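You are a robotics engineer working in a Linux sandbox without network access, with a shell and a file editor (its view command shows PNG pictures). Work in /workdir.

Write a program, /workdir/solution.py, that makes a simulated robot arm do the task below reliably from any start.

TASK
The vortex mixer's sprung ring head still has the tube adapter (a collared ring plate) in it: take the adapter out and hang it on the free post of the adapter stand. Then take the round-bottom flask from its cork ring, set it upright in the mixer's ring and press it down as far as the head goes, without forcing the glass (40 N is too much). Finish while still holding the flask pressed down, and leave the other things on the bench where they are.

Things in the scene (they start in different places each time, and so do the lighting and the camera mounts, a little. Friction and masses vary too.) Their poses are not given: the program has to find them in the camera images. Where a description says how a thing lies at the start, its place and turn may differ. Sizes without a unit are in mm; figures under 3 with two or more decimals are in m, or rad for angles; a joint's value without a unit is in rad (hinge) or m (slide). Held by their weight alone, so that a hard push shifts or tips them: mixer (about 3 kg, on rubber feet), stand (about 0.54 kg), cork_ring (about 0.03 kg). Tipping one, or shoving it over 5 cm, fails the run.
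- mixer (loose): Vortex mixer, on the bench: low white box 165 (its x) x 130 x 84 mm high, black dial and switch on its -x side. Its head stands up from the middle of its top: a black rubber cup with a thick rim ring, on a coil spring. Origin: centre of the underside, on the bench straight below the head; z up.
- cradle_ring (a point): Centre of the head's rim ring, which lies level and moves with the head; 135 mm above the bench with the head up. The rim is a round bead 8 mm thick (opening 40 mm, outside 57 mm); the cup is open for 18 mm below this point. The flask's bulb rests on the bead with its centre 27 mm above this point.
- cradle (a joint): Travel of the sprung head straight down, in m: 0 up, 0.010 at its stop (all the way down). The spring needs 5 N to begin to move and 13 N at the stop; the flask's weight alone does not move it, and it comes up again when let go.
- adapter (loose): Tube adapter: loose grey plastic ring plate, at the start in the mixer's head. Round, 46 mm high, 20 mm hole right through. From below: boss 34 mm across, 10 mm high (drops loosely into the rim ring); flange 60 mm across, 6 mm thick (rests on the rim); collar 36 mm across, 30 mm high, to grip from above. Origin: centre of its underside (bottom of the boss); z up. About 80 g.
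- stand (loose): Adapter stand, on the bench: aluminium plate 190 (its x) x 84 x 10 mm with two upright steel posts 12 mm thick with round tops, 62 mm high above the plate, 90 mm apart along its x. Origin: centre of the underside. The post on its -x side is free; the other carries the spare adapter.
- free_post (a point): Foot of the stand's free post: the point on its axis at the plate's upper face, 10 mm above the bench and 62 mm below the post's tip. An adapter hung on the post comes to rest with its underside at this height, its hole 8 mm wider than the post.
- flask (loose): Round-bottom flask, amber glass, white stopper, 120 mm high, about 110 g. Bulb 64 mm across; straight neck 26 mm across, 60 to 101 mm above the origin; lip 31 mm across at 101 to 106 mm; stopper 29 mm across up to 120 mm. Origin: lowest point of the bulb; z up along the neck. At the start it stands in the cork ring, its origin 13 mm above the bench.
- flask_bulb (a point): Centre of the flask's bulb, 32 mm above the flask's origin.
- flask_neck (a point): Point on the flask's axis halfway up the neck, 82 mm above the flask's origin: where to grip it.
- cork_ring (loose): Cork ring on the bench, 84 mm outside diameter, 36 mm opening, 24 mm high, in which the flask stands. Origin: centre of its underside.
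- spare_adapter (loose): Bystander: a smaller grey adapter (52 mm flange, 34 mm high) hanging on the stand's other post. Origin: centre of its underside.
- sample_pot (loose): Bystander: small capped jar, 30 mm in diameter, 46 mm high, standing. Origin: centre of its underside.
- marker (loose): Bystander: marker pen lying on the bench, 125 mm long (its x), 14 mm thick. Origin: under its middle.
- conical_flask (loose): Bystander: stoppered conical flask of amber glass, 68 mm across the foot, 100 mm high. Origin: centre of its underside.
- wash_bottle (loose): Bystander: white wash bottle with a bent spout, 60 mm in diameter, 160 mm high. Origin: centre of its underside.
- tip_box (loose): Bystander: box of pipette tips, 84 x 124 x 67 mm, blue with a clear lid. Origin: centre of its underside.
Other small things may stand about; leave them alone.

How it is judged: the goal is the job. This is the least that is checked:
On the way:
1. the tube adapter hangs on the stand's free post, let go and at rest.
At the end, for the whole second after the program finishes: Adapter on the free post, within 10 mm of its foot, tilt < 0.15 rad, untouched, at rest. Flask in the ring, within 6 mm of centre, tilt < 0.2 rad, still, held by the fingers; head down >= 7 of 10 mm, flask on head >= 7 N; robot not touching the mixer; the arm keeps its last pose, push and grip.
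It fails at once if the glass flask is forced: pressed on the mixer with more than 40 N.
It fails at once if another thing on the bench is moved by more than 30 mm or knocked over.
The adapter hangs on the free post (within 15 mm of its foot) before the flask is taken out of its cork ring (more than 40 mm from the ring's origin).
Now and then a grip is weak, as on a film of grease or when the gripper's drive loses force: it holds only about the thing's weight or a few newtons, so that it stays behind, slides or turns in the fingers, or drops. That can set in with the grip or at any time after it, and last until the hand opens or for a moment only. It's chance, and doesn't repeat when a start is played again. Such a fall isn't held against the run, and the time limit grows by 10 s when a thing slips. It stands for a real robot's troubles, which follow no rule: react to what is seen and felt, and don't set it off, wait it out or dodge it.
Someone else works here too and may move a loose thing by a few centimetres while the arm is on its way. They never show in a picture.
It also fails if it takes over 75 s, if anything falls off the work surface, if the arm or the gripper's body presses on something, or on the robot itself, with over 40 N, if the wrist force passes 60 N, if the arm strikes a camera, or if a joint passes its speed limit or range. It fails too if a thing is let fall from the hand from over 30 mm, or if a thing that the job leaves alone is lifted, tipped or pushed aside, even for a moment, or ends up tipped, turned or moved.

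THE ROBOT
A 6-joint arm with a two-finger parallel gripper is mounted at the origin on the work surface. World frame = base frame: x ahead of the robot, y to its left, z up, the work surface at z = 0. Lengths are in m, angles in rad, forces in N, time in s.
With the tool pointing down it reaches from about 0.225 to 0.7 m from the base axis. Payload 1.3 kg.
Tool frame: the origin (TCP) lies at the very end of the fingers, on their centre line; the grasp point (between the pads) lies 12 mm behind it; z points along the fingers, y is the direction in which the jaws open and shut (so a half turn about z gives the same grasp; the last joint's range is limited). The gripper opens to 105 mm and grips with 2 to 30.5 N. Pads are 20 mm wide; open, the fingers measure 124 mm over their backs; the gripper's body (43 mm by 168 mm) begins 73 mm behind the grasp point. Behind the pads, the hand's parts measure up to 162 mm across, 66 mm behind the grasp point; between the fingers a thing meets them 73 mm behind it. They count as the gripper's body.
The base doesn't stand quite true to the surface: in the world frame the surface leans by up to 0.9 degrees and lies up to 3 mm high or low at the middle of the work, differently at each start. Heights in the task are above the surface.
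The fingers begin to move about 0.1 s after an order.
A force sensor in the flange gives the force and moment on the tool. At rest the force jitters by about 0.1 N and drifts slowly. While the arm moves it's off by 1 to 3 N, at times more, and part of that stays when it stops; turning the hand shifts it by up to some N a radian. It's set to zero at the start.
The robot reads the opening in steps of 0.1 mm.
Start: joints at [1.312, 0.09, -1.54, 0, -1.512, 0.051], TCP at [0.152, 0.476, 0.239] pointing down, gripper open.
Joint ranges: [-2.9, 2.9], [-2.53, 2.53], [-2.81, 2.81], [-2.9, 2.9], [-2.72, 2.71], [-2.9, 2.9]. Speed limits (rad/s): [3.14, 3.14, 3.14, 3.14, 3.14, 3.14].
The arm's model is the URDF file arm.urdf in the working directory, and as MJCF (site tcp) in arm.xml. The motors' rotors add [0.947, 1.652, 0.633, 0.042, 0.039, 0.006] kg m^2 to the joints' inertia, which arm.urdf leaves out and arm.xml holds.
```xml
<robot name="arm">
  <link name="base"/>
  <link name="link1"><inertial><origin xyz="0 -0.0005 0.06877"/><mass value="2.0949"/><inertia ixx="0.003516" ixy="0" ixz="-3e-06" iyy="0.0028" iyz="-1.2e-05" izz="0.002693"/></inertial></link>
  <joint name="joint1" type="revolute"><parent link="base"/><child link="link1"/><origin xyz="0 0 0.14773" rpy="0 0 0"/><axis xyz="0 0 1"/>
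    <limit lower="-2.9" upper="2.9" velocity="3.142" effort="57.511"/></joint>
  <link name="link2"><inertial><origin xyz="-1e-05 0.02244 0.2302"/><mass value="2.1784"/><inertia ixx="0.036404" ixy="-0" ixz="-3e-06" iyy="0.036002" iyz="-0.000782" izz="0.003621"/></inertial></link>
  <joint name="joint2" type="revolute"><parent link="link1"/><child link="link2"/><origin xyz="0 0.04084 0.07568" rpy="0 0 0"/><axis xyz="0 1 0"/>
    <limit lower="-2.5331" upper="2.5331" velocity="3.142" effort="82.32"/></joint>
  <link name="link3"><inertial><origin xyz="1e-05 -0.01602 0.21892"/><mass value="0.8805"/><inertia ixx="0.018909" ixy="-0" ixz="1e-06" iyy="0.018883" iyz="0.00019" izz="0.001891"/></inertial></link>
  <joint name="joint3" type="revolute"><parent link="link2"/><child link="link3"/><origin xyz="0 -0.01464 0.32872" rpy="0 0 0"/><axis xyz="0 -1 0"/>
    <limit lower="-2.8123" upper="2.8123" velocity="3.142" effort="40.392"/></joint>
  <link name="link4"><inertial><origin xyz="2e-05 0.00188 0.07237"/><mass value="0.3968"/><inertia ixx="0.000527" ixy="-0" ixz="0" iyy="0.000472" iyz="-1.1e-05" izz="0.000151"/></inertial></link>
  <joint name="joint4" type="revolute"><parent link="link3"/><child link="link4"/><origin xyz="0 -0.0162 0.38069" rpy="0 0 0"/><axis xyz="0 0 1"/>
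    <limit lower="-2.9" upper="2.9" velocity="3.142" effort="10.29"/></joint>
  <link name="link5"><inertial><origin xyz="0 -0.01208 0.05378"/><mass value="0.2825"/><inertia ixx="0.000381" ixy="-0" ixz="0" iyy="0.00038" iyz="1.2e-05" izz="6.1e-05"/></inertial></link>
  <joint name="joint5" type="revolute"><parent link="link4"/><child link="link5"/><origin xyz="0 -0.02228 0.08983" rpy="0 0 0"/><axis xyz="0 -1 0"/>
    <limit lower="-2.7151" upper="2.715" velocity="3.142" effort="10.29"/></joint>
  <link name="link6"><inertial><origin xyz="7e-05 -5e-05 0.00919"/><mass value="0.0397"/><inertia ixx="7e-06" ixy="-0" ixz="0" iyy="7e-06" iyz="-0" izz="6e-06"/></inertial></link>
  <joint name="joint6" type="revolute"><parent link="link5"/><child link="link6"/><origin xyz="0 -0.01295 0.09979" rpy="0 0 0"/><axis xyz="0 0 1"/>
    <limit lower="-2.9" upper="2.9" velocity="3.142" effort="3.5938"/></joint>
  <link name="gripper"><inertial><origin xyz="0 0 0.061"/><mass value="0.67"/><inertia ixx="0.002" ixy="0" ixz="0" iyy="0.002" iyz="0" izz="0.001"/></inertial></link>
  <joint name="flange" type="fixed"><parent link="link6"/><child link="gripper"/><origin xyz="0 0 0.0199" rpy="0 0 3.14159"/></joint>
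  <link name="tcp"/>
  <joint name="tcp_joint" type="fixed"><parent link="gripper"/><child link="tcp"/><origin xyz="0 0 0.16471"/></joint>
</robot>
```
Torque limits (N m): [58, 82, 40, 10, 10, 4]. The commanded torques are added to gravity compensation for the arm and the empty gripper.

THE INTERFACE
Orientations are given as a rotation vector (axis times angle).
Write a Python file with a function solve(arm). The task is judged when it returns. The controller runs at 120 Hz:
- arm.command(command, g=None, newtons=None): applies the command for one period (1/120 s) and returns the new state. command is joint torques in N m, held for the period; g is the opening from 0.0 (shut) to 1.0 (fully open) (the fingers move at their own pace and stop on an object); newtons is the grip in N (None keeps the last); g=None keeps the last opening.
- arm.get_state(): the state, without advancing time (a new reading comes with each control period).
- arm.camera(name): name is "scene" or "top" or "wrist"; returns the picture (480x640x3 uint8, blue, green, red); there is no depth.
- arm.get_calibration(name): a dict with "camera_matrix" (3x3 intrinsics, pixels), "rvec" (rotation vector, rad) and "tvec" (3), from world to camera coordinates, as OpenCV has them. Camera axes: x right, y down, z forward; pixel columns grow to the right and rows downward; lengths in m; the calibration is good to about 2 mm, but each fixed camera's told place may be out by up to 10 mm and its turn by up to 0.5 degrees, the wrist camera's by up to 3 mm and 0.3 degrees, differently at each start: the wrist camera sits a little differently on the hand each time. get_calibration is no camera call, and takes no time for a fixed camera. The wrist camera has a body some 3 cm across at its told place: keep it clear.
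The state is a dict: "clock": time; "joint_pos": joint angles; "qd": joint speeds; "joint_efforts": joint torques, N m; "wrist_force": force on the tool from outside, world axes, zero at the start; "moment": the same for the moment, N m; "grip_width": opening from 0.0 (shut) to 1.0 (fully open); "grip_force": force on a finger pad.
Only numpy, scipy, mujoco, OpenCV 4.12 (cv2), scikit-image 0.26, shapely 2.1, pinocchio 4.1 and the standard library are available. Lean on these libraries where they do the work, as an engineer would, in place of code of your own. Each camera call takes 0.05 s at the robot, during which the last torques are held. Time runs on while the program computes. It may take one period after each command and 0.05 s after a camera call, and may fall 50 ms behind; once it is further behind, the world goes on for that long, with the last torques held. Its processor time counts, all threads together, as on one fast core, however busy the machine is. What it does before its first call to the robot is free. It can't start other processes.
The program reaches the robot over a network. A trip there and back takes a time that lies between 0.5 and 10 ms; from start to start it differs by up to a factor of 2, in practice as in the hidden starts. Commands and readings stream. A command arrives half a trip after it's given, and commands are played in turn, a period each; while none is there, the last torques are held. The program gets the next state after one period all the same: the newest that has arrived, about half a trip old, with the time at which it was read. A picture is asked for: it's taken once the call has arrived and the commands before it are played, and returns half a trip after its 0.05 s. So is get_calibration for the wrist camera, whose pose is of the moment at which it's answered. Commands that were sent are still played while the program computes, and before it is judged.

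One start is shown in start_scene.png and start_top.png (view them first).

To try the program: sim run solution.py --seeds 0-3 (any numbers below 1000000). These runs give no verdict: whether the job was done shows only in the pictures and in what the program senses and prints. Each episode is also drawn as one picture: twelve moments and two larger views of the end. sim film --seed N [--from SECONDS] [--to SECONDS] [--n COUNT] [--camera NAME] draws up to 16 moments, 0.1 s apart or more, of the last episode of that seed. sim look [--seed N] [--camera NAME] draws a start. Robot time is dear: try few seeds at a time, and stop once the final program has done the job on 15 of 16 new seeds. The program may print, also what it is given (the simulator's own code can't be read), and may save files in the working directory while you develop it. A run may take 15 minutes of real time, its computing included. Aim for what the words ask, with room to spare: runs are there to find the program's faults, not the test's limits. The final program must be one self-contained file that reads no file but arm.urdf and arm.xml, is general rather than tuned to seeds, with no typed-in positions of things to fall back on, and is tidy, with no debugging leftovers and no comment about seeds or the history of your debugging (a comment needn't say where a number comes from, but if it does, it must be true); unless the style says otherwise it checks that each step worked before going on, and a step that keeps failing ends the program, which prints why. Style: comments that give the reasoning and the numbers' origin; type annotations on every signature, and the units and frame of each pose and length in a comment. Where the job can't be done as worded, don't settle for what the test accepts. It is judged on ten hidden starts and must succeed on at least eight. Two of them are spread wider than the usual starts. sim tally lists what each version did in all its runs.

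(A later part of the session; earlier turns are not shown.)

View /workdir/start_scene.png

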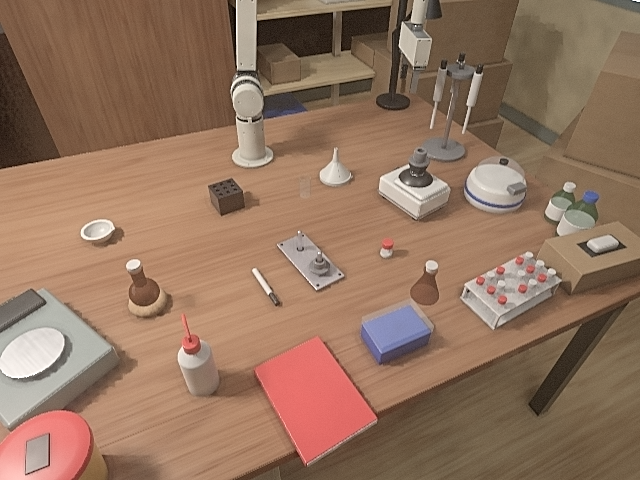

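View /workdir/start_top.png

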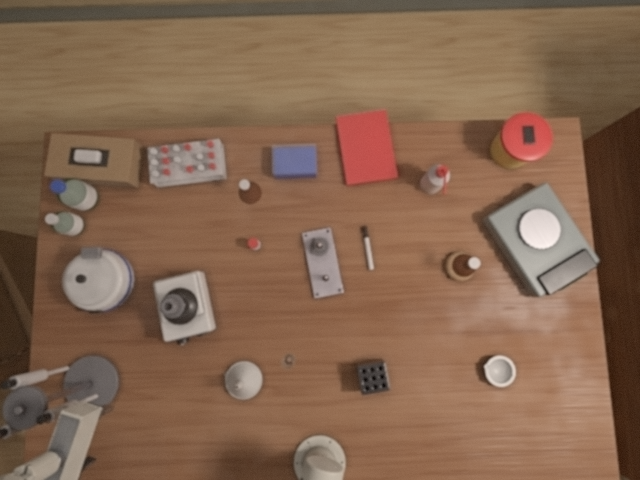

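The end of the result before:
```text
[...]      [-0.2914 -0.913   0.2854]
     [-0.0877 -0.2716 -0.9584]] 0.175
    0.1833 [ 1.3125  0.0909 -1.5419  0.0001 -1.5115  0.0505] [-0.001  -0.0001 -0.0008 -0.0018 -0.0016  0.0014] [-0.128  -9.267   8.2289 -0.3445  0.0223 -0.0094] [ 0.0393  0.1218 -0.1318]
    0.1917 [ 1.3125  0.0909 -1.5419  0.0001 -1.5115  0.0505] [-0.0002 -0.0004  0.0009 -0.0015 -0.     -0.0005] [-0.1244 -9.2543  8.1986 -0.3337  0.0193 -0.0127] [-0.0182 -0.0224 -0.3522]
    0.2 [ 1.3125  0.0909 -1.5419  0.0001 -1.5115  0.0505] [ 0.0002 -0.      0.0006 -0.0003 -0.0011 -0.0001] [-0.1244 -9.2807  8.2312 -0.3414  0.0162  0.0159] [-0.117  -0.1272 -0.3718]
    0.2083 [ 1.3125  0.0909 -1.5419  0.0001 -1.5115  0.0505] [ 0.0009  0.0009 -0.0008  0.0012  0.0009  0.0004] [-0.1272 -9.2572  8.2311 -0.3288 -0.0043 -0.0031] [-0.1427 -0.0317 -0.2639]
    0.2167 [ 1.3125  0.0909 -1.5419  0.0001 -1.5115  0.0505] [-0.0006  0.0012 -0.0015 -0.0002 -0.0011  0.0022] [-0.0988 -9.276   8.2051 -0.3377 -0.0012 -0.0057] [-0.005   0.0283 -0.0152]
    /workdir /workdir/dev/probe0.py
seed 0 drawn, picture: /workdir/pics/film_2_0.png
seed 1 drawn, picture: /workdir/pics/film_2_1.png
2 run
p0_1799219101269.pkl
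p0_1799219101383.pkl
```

```bash
cd /workdir; cat > /tmp/a.py <<'E'
import numpy as np, cv2, pickle, glob, mujoco
np.set_printoptions(precision=4,suppress=True)
m=mujoco.MjModel.from_xml_path('arm.xml'); d=mujoco.MjData(m)
for f in sorted(glob.glob('data/p0*')):
    o=pickle.load(open(f,'rb')); d.qpos[:]=o['s']['joint_pos']; mujoco.mj_forward(m,d)
    p=d.site_xpos[0].copy(); R=d.site_xmat[0].reshape(3,3).copy(); print(p,R)
    c=o['wrist'][0]; Rc=cv2.Rodrigues(c['rvec'])[0]; pc=-Rc.T@c['tvec']
    print(R.T@(pc-p), R.T@Rc.T)
    K=c['camera_matrix']
    for y in (-.0525,0,.0525):
        x=K@(Rc@(p+R@[0,y,0])+c['tvec']); print(x/x[2])
    M=np.zeros((6,6)); mujoco.mj_fullM(m,M,d.qM) if hasattr(d,'qM') else None; print(M)
print(mujoco.__version__)
E
python /tmp/a.py
```

View /workdir/pics/film_2_0.png

```text
[0.1518 0.4757 0.2372] [[ 0.3039  0.9527 -0.0008]
 [ 0.9527 -0.3039 -0.0025]
 [-0.0027  0.     -1.    ]]
[ 0.0744 -0.0082 -0.1438] [[-0.0005 -0.9592 -0.2828]
 [ 1.     -0.0002 -0.001 ]
 [ 0.0009 -0.2828  0.9592]]
[201.6725 325.4913   1.    ]
[347.5598 325.4925   1.    ]
[493.5472 325.4936   1.    ]
Traceback (most recent call last):
  File "/tmp/a.py", line 12, in <module>
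    M=np.zeros((6,6)); mujoco.mj_fullM(m,M,d.qM) if hasattr(d,'qM') else None; print(M)
                       ~~~~~~~~~~~~~~~^^^^^^^^^^
TypeError: mj_fullM(): incompatible function arguments. The following argument types are supported:
    1. (m: mujoco._structs.MjModel, d: mujoco._structs.MjData, dst: typing.Annotated[numpy.typing.NDArray[numpy.float64], "[m, n]", "flags.writeable", "flags.c_contiguous"]) -> None

Invoked with: <mujoco._structs.MjModel object at 0x7fc69bf32430>, array([[0., 0., 0., 0., 0., 0.],
       [0., 0., 0., 0., 0., 0.],
       [0., 0., 0., 0., 0., 0.],
       [0., 0., 0., 0., 0., 0.],
       [0., 0., 0., 0., 0., 0.],
       [0., 0., 0., 0., 0., 0.]]), array([ 1.3781,  2.3666, -0.0328,  1.0291, -0.358 ,  0.004 ,  0.0685,
       -0.0163,  0.0166,  0.0699,  0.065 , -0.0003,  0.0295,  0.0166,
        0.0035,  0.0075, -0.    ,  0.0001, -0.    , -0.    , -0.001 ])
```

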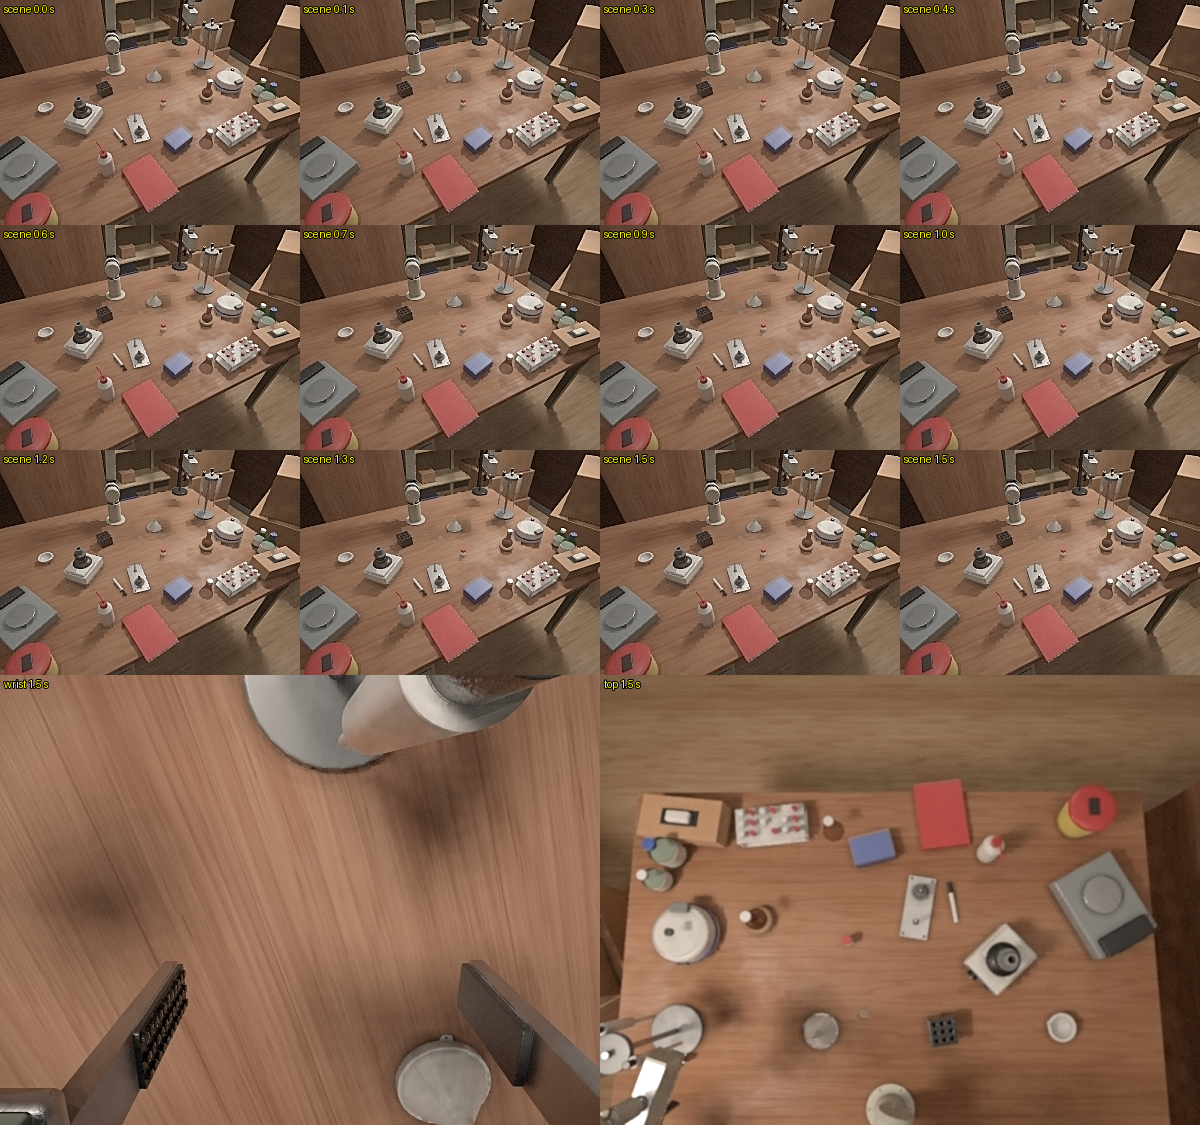

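```bash
cd /workdir; mkdir -p data/look; time (for s in $(seq 0 39); do for c in top scene; do f=$(sim look --seed $s --camera $c | awk '{print $2}'); mv $f data/look/${c}_$s.png; done; done); rm pics/look_*; python -c "
import cv2,numpy as np
ims=[cv2.imread(f'data/look/top_{i}.png')[110:430,90:560] for i in range(6,26)]
cv2.imwrite('/tmp/m.png',np.vstack([np.hstack(ims[i:i+4]) for i in range(0,20,4)]))
"
```

View /tmp/m.png

```text

real	3m30.474s
user	0m3.294s
sys	0m0.813s
```

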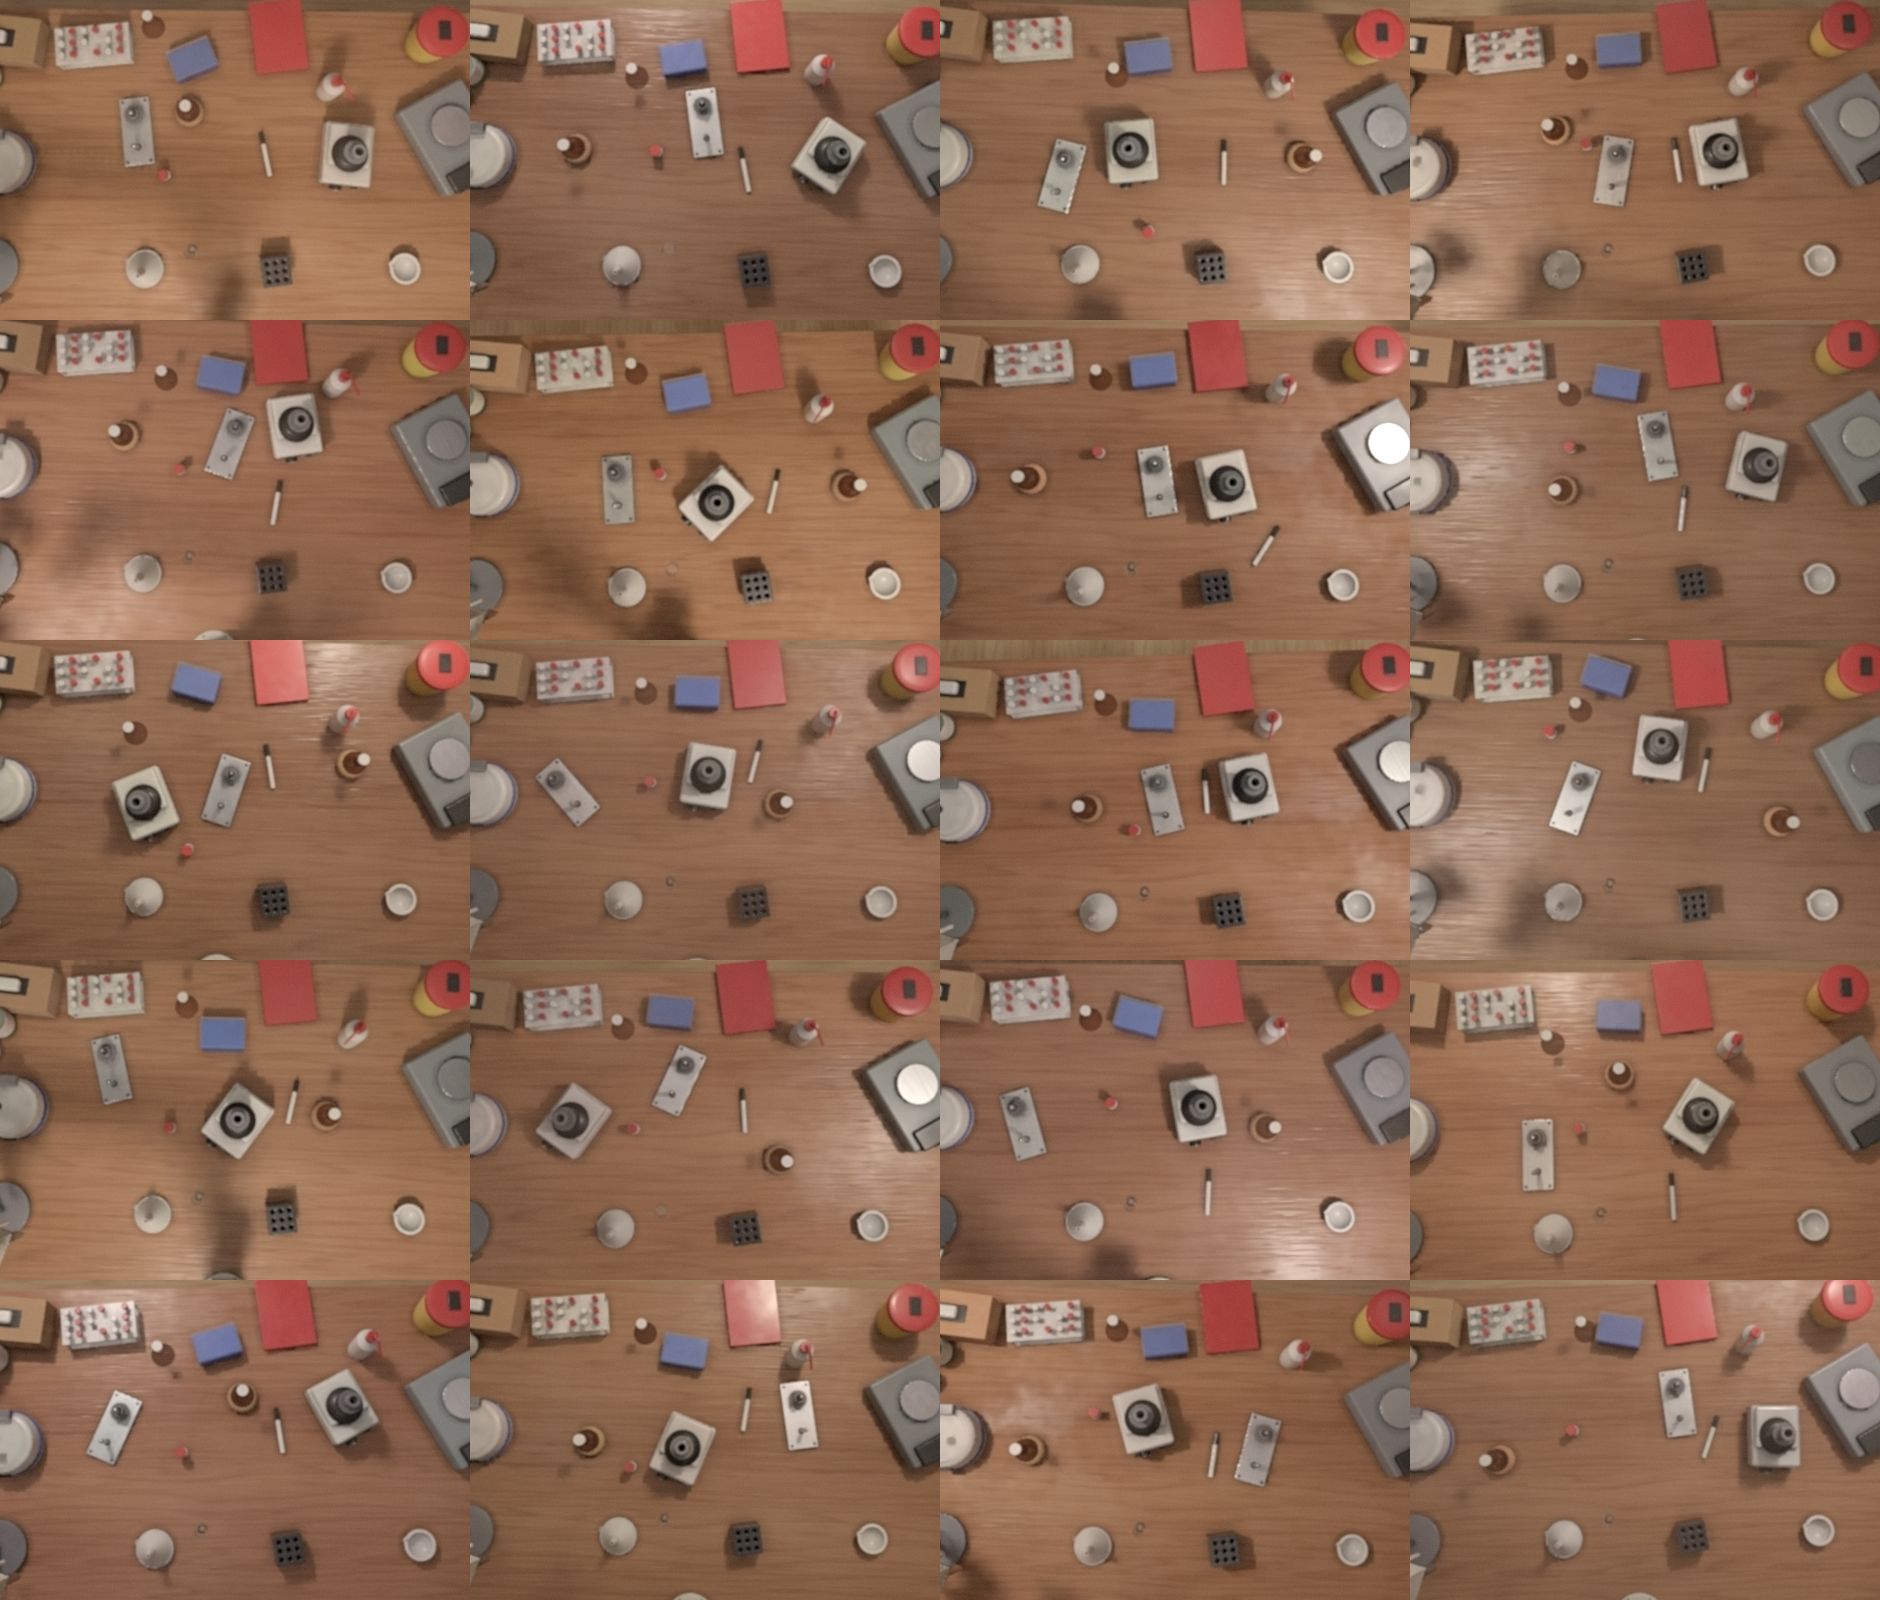

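```bash
cd /workdir; python -c "
import cv2,numpy as np
ims=[cv2.resize(cv2.imread(f'data/look/top_{i}.png')[y-30:y+30,x-30:x+30],None,fx=5,fy=5,interpolation=cv2.INTER_CUBIC) for i,x,y in [(0,165,257),(0,247,155),(6,280,220),(7,193,258),(7,253,183),(17,460,292),(17,260,180),(19,398,310),(20,415,278),(20,240,172),(21,300,224),(16,235,278)]]
cv2.imwrite('/tmp/m.png',np.vstack([np.hstack(ims[i:i+4]) for i in range(0,12,4)]))
"
```

View /tmp/m.png

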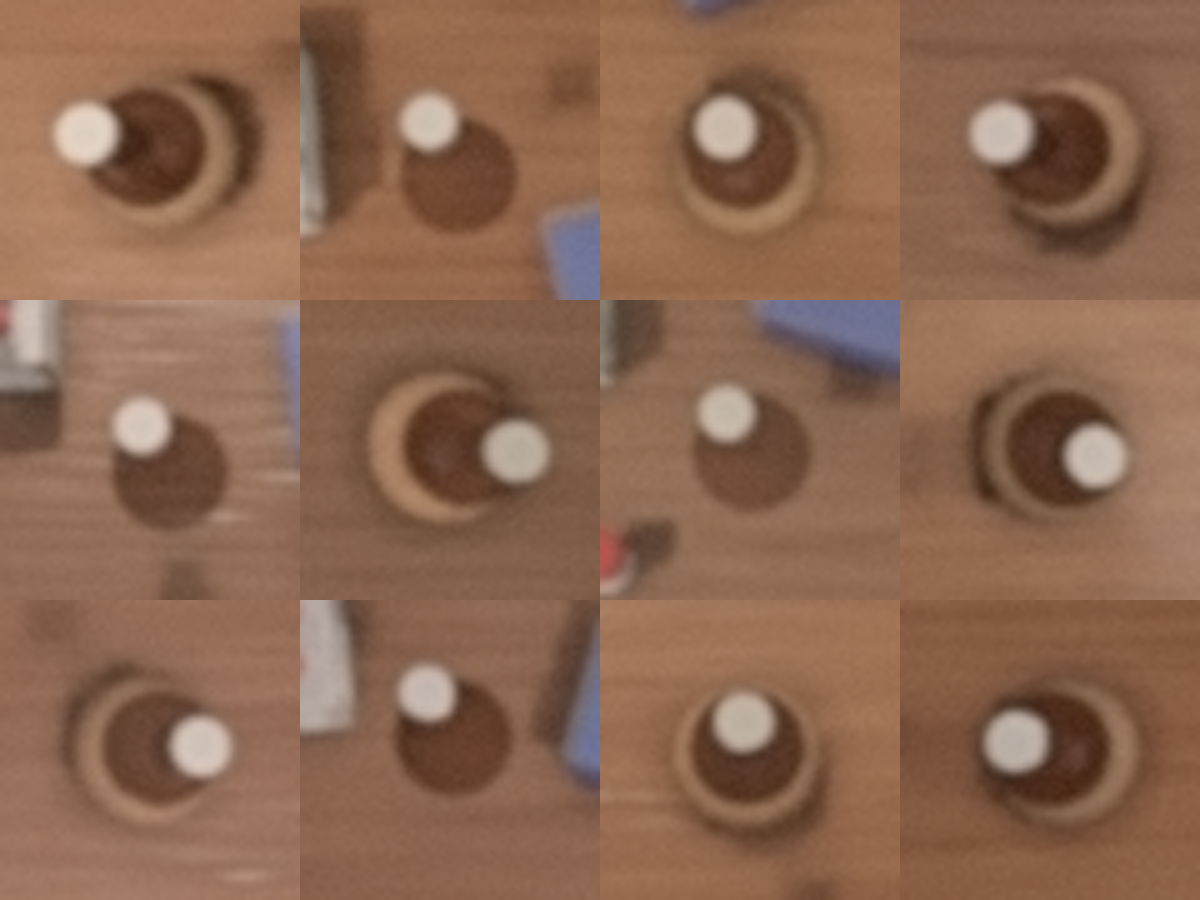

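```bash
cd /workdir; cat > dev/coarse.py <<'E'
import numpy as np, cv2
from dataclasses import dataclass
@dataclass
class View:
    image: np.ndarray
    K: np.ndarray
    R: np.ndarray   # camera axes in world
    p: np.ndarray
    def project(s,P):
        c=(P-s.p)@s.R
        return c[...,:2]/c[...,2:]*s.K[0,0]+s.K[:2,2]
def mkview(im,c):
    R=cv2.Rodrigues(np.array(c['rvec'],float))[0]
    return View(im,np.array(c['camera_matrix']),R.T,-R.T@np.array(c['tvec']))
CELL=0.003
X=np.arange(0.0,0.85,CELL); Y=np.arange(-0.72,0.72,CELL)
GX,GY=np.meshgrid(X,Y,indexing='ij')
REACH=(np.hypot(GX,GY)>0.2)&(np.hypot(GX,GY)<0.72)&(GX>0.1)
def plan(v,layer,z):
    o=np.array([X[0],Y[0],z])
    H=v.K@v.R.T@np.column_stack([[0,CELL,0],[CELL,0,0],o-v.p])
    return cv2.warpPerspective(layer,H,(len(Y),len(X)),flags=cv2.INTER_LINEAR|cv2.WARP_INVERSE_MAP,borderMode=cv2.BORDER_REPLICATE)
def ring(m,r0,r1):
    n=int(r1/CELL)+1; r=np.hypot(*np.mgrid[-n:n+1,-n:n+1])*CELL
    k=((r>=r0)&(r<=r1)).astype(np.float32)
    return cv2.filter2D(m,-1,k/k.sum())
def layers(v):
    l=np.log(cv2.GaussianBlur(v.image,(0,0),0.7).astype(np.float32)+4)
    warm=l[...,2]-l[...,0]; yellow=l[...,1]-0.3*l[...,2]-0.7*l[...,0]; lum=l[...,1]
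    w0=np.median(plan(v,warm,0)[REACH]); l0=np.median(plan(v,lum,0)[REACH])
    grey=np.clip((0.75*w0-warm)/(0.3*w0),0,1)*(warm>-0.15)
    hue=(l[...,1]-l[...,0])/np.maximum(warm,0.1)
    h0=np.median(plan(v,hue,0)[REACH])
    return grey.astype(np.float32),lum-l0,(np.clip((hue-h0)/0.12,-1,1)*(1-grey)).astype(np.float32)
def peaks(s,n=3):
    s=np.where(REACH,s,-9).astype(np.float32); out=[]
    for _ in range(n):
        i=np.unravel_index(s.argmax(),s.shape); out.append((s[i],GX[i],GY[i],i))
        s[np.hypot(GX-GX[i],GY-GY[i])<0.06]=-9
    return out
def survey(v):
    grey,lum,cork=layers(v)
    dark=np.clip(-lum/0.5,0,1); white=grey*np.clip(lum/0.3+0.5,0,1)
    mixer=ring(plan(v,dark,0.1),0.0,0.04)*ring(plan(v,white,0.084),0.05,0.06)
    w=plan(v,white,0.133)
    stopper=np.clip(ring(w,0,0.011)-2*ring(w,0.02,0.03),0,1)
    amber=np.clip(-lum/0.4,0,1)*(1-grey)
    flask=stopper*(ring(plan(v,amber,0.045),0,0.028)+1.5*ring(plan(v,cork,0.018),0.032,0.04))
    g=cv2.resize(plan(v,grey,0.01),None,fx=1,fy=1); best=np.full(g.shape,-9,np.float32); ang=np.zeros(g.shape)
    n=40; u,w=np.mgrid[-n:n+1,-n:n+1]*CELL
    for a in np.arange(0,np.pi,np.pi/24):
        d=np.maximum(abs(u*np.cos(a)+w*np.sin(a))-0.095,abs(-u*np.sin(a)+w*np.cos(a))-0.042)
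        i=d<0; o=(d>0.003)&(d<0.018)
        s=cv2.filter2D(g,-1,(i/i.sum()-o/o.sum()).astype(np.float32))
        ang[s>best]=a; best=np.maximum(best,s)
    st=peaks(best); out=[]
    L=plan(v,lum,0.025); L=ring(L,0,0.02)
    for s,x,y,i in st:
        a=ang[i]; e=np.array([np.cos(a),np.sin(a)])*0.045/CELL
        f=lambda k:L[tuple(np.clip(np.round(np.array(i)+k*e).astype(int),0,np.array(L.shape)-1))]
        out.append((s,x,y,a if f(1)<f(-1) else a-np.pi,abs(f(1)-f(-1))))
    return peaks(mixer),peaks(flask),out
if __name__=='__main__':
    import pickle,glob,time
    c=pickle.load(open(sorted(glob.glob('data/p0*'))[0],'rb'))['top'][0]
    ims=[]
    for k in range(40):
        v=mkview(cv2.imread(f'data/look/top_{k}.png'),c); t=time.process_time(); m,f,s=survey(v)
        print(k,'%.2f'%(time.process_time()-t),' | '.join('%.2f %.2f (%.2f %.2f)'%(a[0][0],a[1][0],a[0][1],a[0][2]) for a in (m,f,s)),'%.2f %.2f'%s[0][3:])
        im=v.image.copy()
        P=lambda *p:tuple(v.project(np.array(p)).round().astype(int).tolist())
        cv2.circle(im,P(*m[0][1:3],.18),4,(0,255,0),2); cv2.circle(im,P(*f[0][1:3],.133),4,(255,0,0),2)
        cv2.circle(im,P(s[0][1]-.045*np.cos(s[0][3]),s[0][2]-.045*np.sin(s[0][3]),.01),4,(0,0,255),2)
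        ims.append(im[130:370,110:510])
    cv2.imwrite('/tmp/m.png',np.vstack([np.hstack(ims[i:i+5]) for i in range(0,40,5)]))
E
python dev/coarse.py
```

View /tmp/m.png

```text
0 0.39 0.42 0.16 (0.43 -0.31) | 1.10 0.17 (0.55 0.39) | 0.96 0.66 (0.58 -0.08) -0.13 0.44
1 0.41 0.64 0.18 (0.43 0.35) | 1.18 0.13 (0.42 -0.29) | 0.96 0.64 (0.61 0.01) -0.13 0.36
2 0.40 0.52 0.22 (0.59 -0.04) | 0.60 0.21 (0.58 0.37) | 0.96 0.65 (0.43 -0.36) -0.79 0.45
3 0.35 0.66 0.27 (0.47 0.35) | 0.87 0.17 (0.48 -0.41) | 0.99 0.64 (0.53 -0.07) 0.00 0.43
4 0.33 0.53 0.21 (0.58 0.05) | 0.98 0.16 (0.51 0.23) | 0.95 0.61 (0.53 -0.31) 0.26 0.49
5 0.35 0.46 0.18 (0.47 -0.17) | 0.98 0.13 (0.67 0.02) | 0.94 0.64 (0.56 0.33) 0.00 0.65
6 0.33 0.44 0.27 (0.53 -0.33) | 0.77 0.12 (0.65 0.09) | 0.97 0.62 (0.59 0.23) 0.13 0.24
7 0.35 0.54 0.22 (0.51 -0.36) | 1.10 0.10 (0.55 0.32) | 0.97 0.65 (0.62 -0.04) 0.13 0.50
8 0.45 0.43 0.26 (0.54 0.08) | 1.24 0.41 (0.52 -0.38) | 0.98 0.63 (0.47 0.27) -0.26 0.30
9 0.44 0.46 0.18 (0.53 -0.23) | 0.99 0.14 (0.60 0.21) | 0.95 0.61 (0.48 0.05) -0.13 0.38
10 0.44 0.46 0.12 (0.65 -0.20) | 1.32 0.15 (0.64 0.27) | 0.97 0.63 (0.61 -0.02) -0.39 0.39
11 0.40 0.55 0.20 (0.45 -0.07) | 1.03 0.10 (0.49 -0.42) | 0.95 0.62 (0.49 0.20) 0.00 0.35
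12 0.39 0.57 0.48 (0.49 -0.17) | 0.83 0.13 (0.52 0.35) | 0.97 0.63 (0.51 0.01) 0.13 0.42
13 0.42 0.50 0.15 (0.54 -0.33) | 1.00 0.20 (0.49 0.19) | 0.96 0.62 (0.61 -0.07) 0.13 0.46
14 0.47 0.43 0.30 (0.50 0.20) | 1.03 0.30 (0.61 -0.36) | 0.93 0.63 (0.54 -0.01) -0.39 0.30
15 0.46 0.51 0.29 (0.57 -0.04) | 0.79 0.14 (0.50 -0.24) | 0.95 0.60 (0.54 0.34) 0.79 0.42
16 0.39 0.53 0.25 (0.54 -0.23) | 0.89 0.20 (0.49 0.20) | 0.95 0.63 (0.51 -0.00) 0.26 0.37
17 0.40 0.43 0.17 (0.65 -0.08) | 1.00 0.24 (0.45 -0.40) | 0.93 0.65 (0.52 0.16) -0.39 0.59
18 0.40 0.51 0.20 (0.51 -0.04) | 0.69 0.09 (0.52 -0.28) | 0.88 0.62 (0.65 0.31) 0.26 0.12
19 0.42 0.56 0.29 (0.51 0.31) | 1.07 0.09 (0.40 -0.23) | 0.95 0.63 (0.62 0.03) -0.39 0.48
20 0.42 0.56 0.18 (0.54 -0.10) | 0.81 0.43 (0.49 -0.28) | 0.96 0.63 (0.51 0.38) 0.26 0.40
21 0.46 0.52 0.18 (0.52 -0.18) | 0.76 0.20 (0.64 0.03) | 0.97 0.61 (0.42 0.26) 0.00 0.44
22 0.45 0.57 0.23 (0.59 -0.32) | 1.22 0.14 (0.63 -0.06) | 0.93 0.64 (0.55 0.30) -0.39 0.51
23 0.46 0.49 0.28 (0.49 0.02) | 1.21 0.14 (0.51 0.28) | 0.97 0.60 (0.58 -0.30) 0.13 0.57
24 0.39 0.47 0.19 (0.56 0.05) | 0.96 0.11 (0.49 0.36) | 0.97 0.66 (0.48 -0.26) -0.26 0.34
25 0.46 0.60 0.23 (0.51 -0.37) | 0.89 0.13 (0.46 0.36) | 0.98 0.62 (0.61 -0.13) 0.13 0.38
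26 0.41 0.59 0.24 (0.59 0.38) | 0.78 0.14 (0.48 -0.31) | 0.96 0.63 (0.66 -0.00) -0.13 0.32
27 0.40 0.53 0.23 (0.60 0.07) | 1.19 0.08 (0.50 0.30) | 0.96 0.64 (0.52 -0.19) 0.13 0.21
28 0.41 0.51 0.26 (0.59 0.24) | 1.03 0.23 (0.44 -0.29) | 0.96 0.64 (0.61 -0.03) 0.52 0.47
29 0.36 0.54 0.23 (0.58 0.08) | 0.80 0.12 (0.45 0.25) | 0.99 0.64 (0.58 -0.35) 0.00 0.38
30 0.48 0.56 0.26 (0.49 -0.31) | 0.82 0.20 (0.43 -0.02) | 0.98 0.63 (0.53 0.22) 0.13 0.34
31 0.35 0.58 0.19 (0.54 -0.23) | 1.07 0.13 (0.58 0.26) | 0.97 0.64 (0.64 0.03) 0.79 0.45
32 0.38 0.52 0.18 (0.62 -0.00) | 1.28 0.18 (0.53 -0.33) | 0.81 0.64 (0.53 0.38) -0.13 0.71
33 0.33 0.52 0.15 (0.57 -0.32) | 0.82 0.08 (0.54 0.20) | 0.95 0.64 (0.53 0.07) 0.00 0.51
34 0.37 0.55 0.25 (0.52 -0.07) | 1.01 0.16 (0.45 -0.31) | 0.98 0.62 (0.43 0.35) 0.13 0.43
35 0.39 0.47 0.18 (0.47 -0.22) | 0.63 0.16 (0.58 -0.02) | 0.97 0.61 (0.41 0.37) -0.39 0.31
36 0.42 0.40 0.39 (0.47 0.23) | 0.78 0.17 (0.60 0.01) | 0.97 0.65 (0.46 -0.36) -0.65 0.37
37 0.44 0.52 0.19 (0.45 0.03) | 0.64 0.24 (0.58 0.29) | 0.97 0.66 (0.46 -0.42) 0.39 0.43
38 0.35 0.53 0.26 (0.48 0.04) | 1.13 0.09 (0.48 -0.42) | 0.95 0.61 (0.49 0.33) 0.26 0.39
39 0.35 0.55 0.26 (0.59 0.31) | 0.88 0.19 (0.44 -0.08) | 0.94 0.62 (0.57 -0.33) -0.13 0.60
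```

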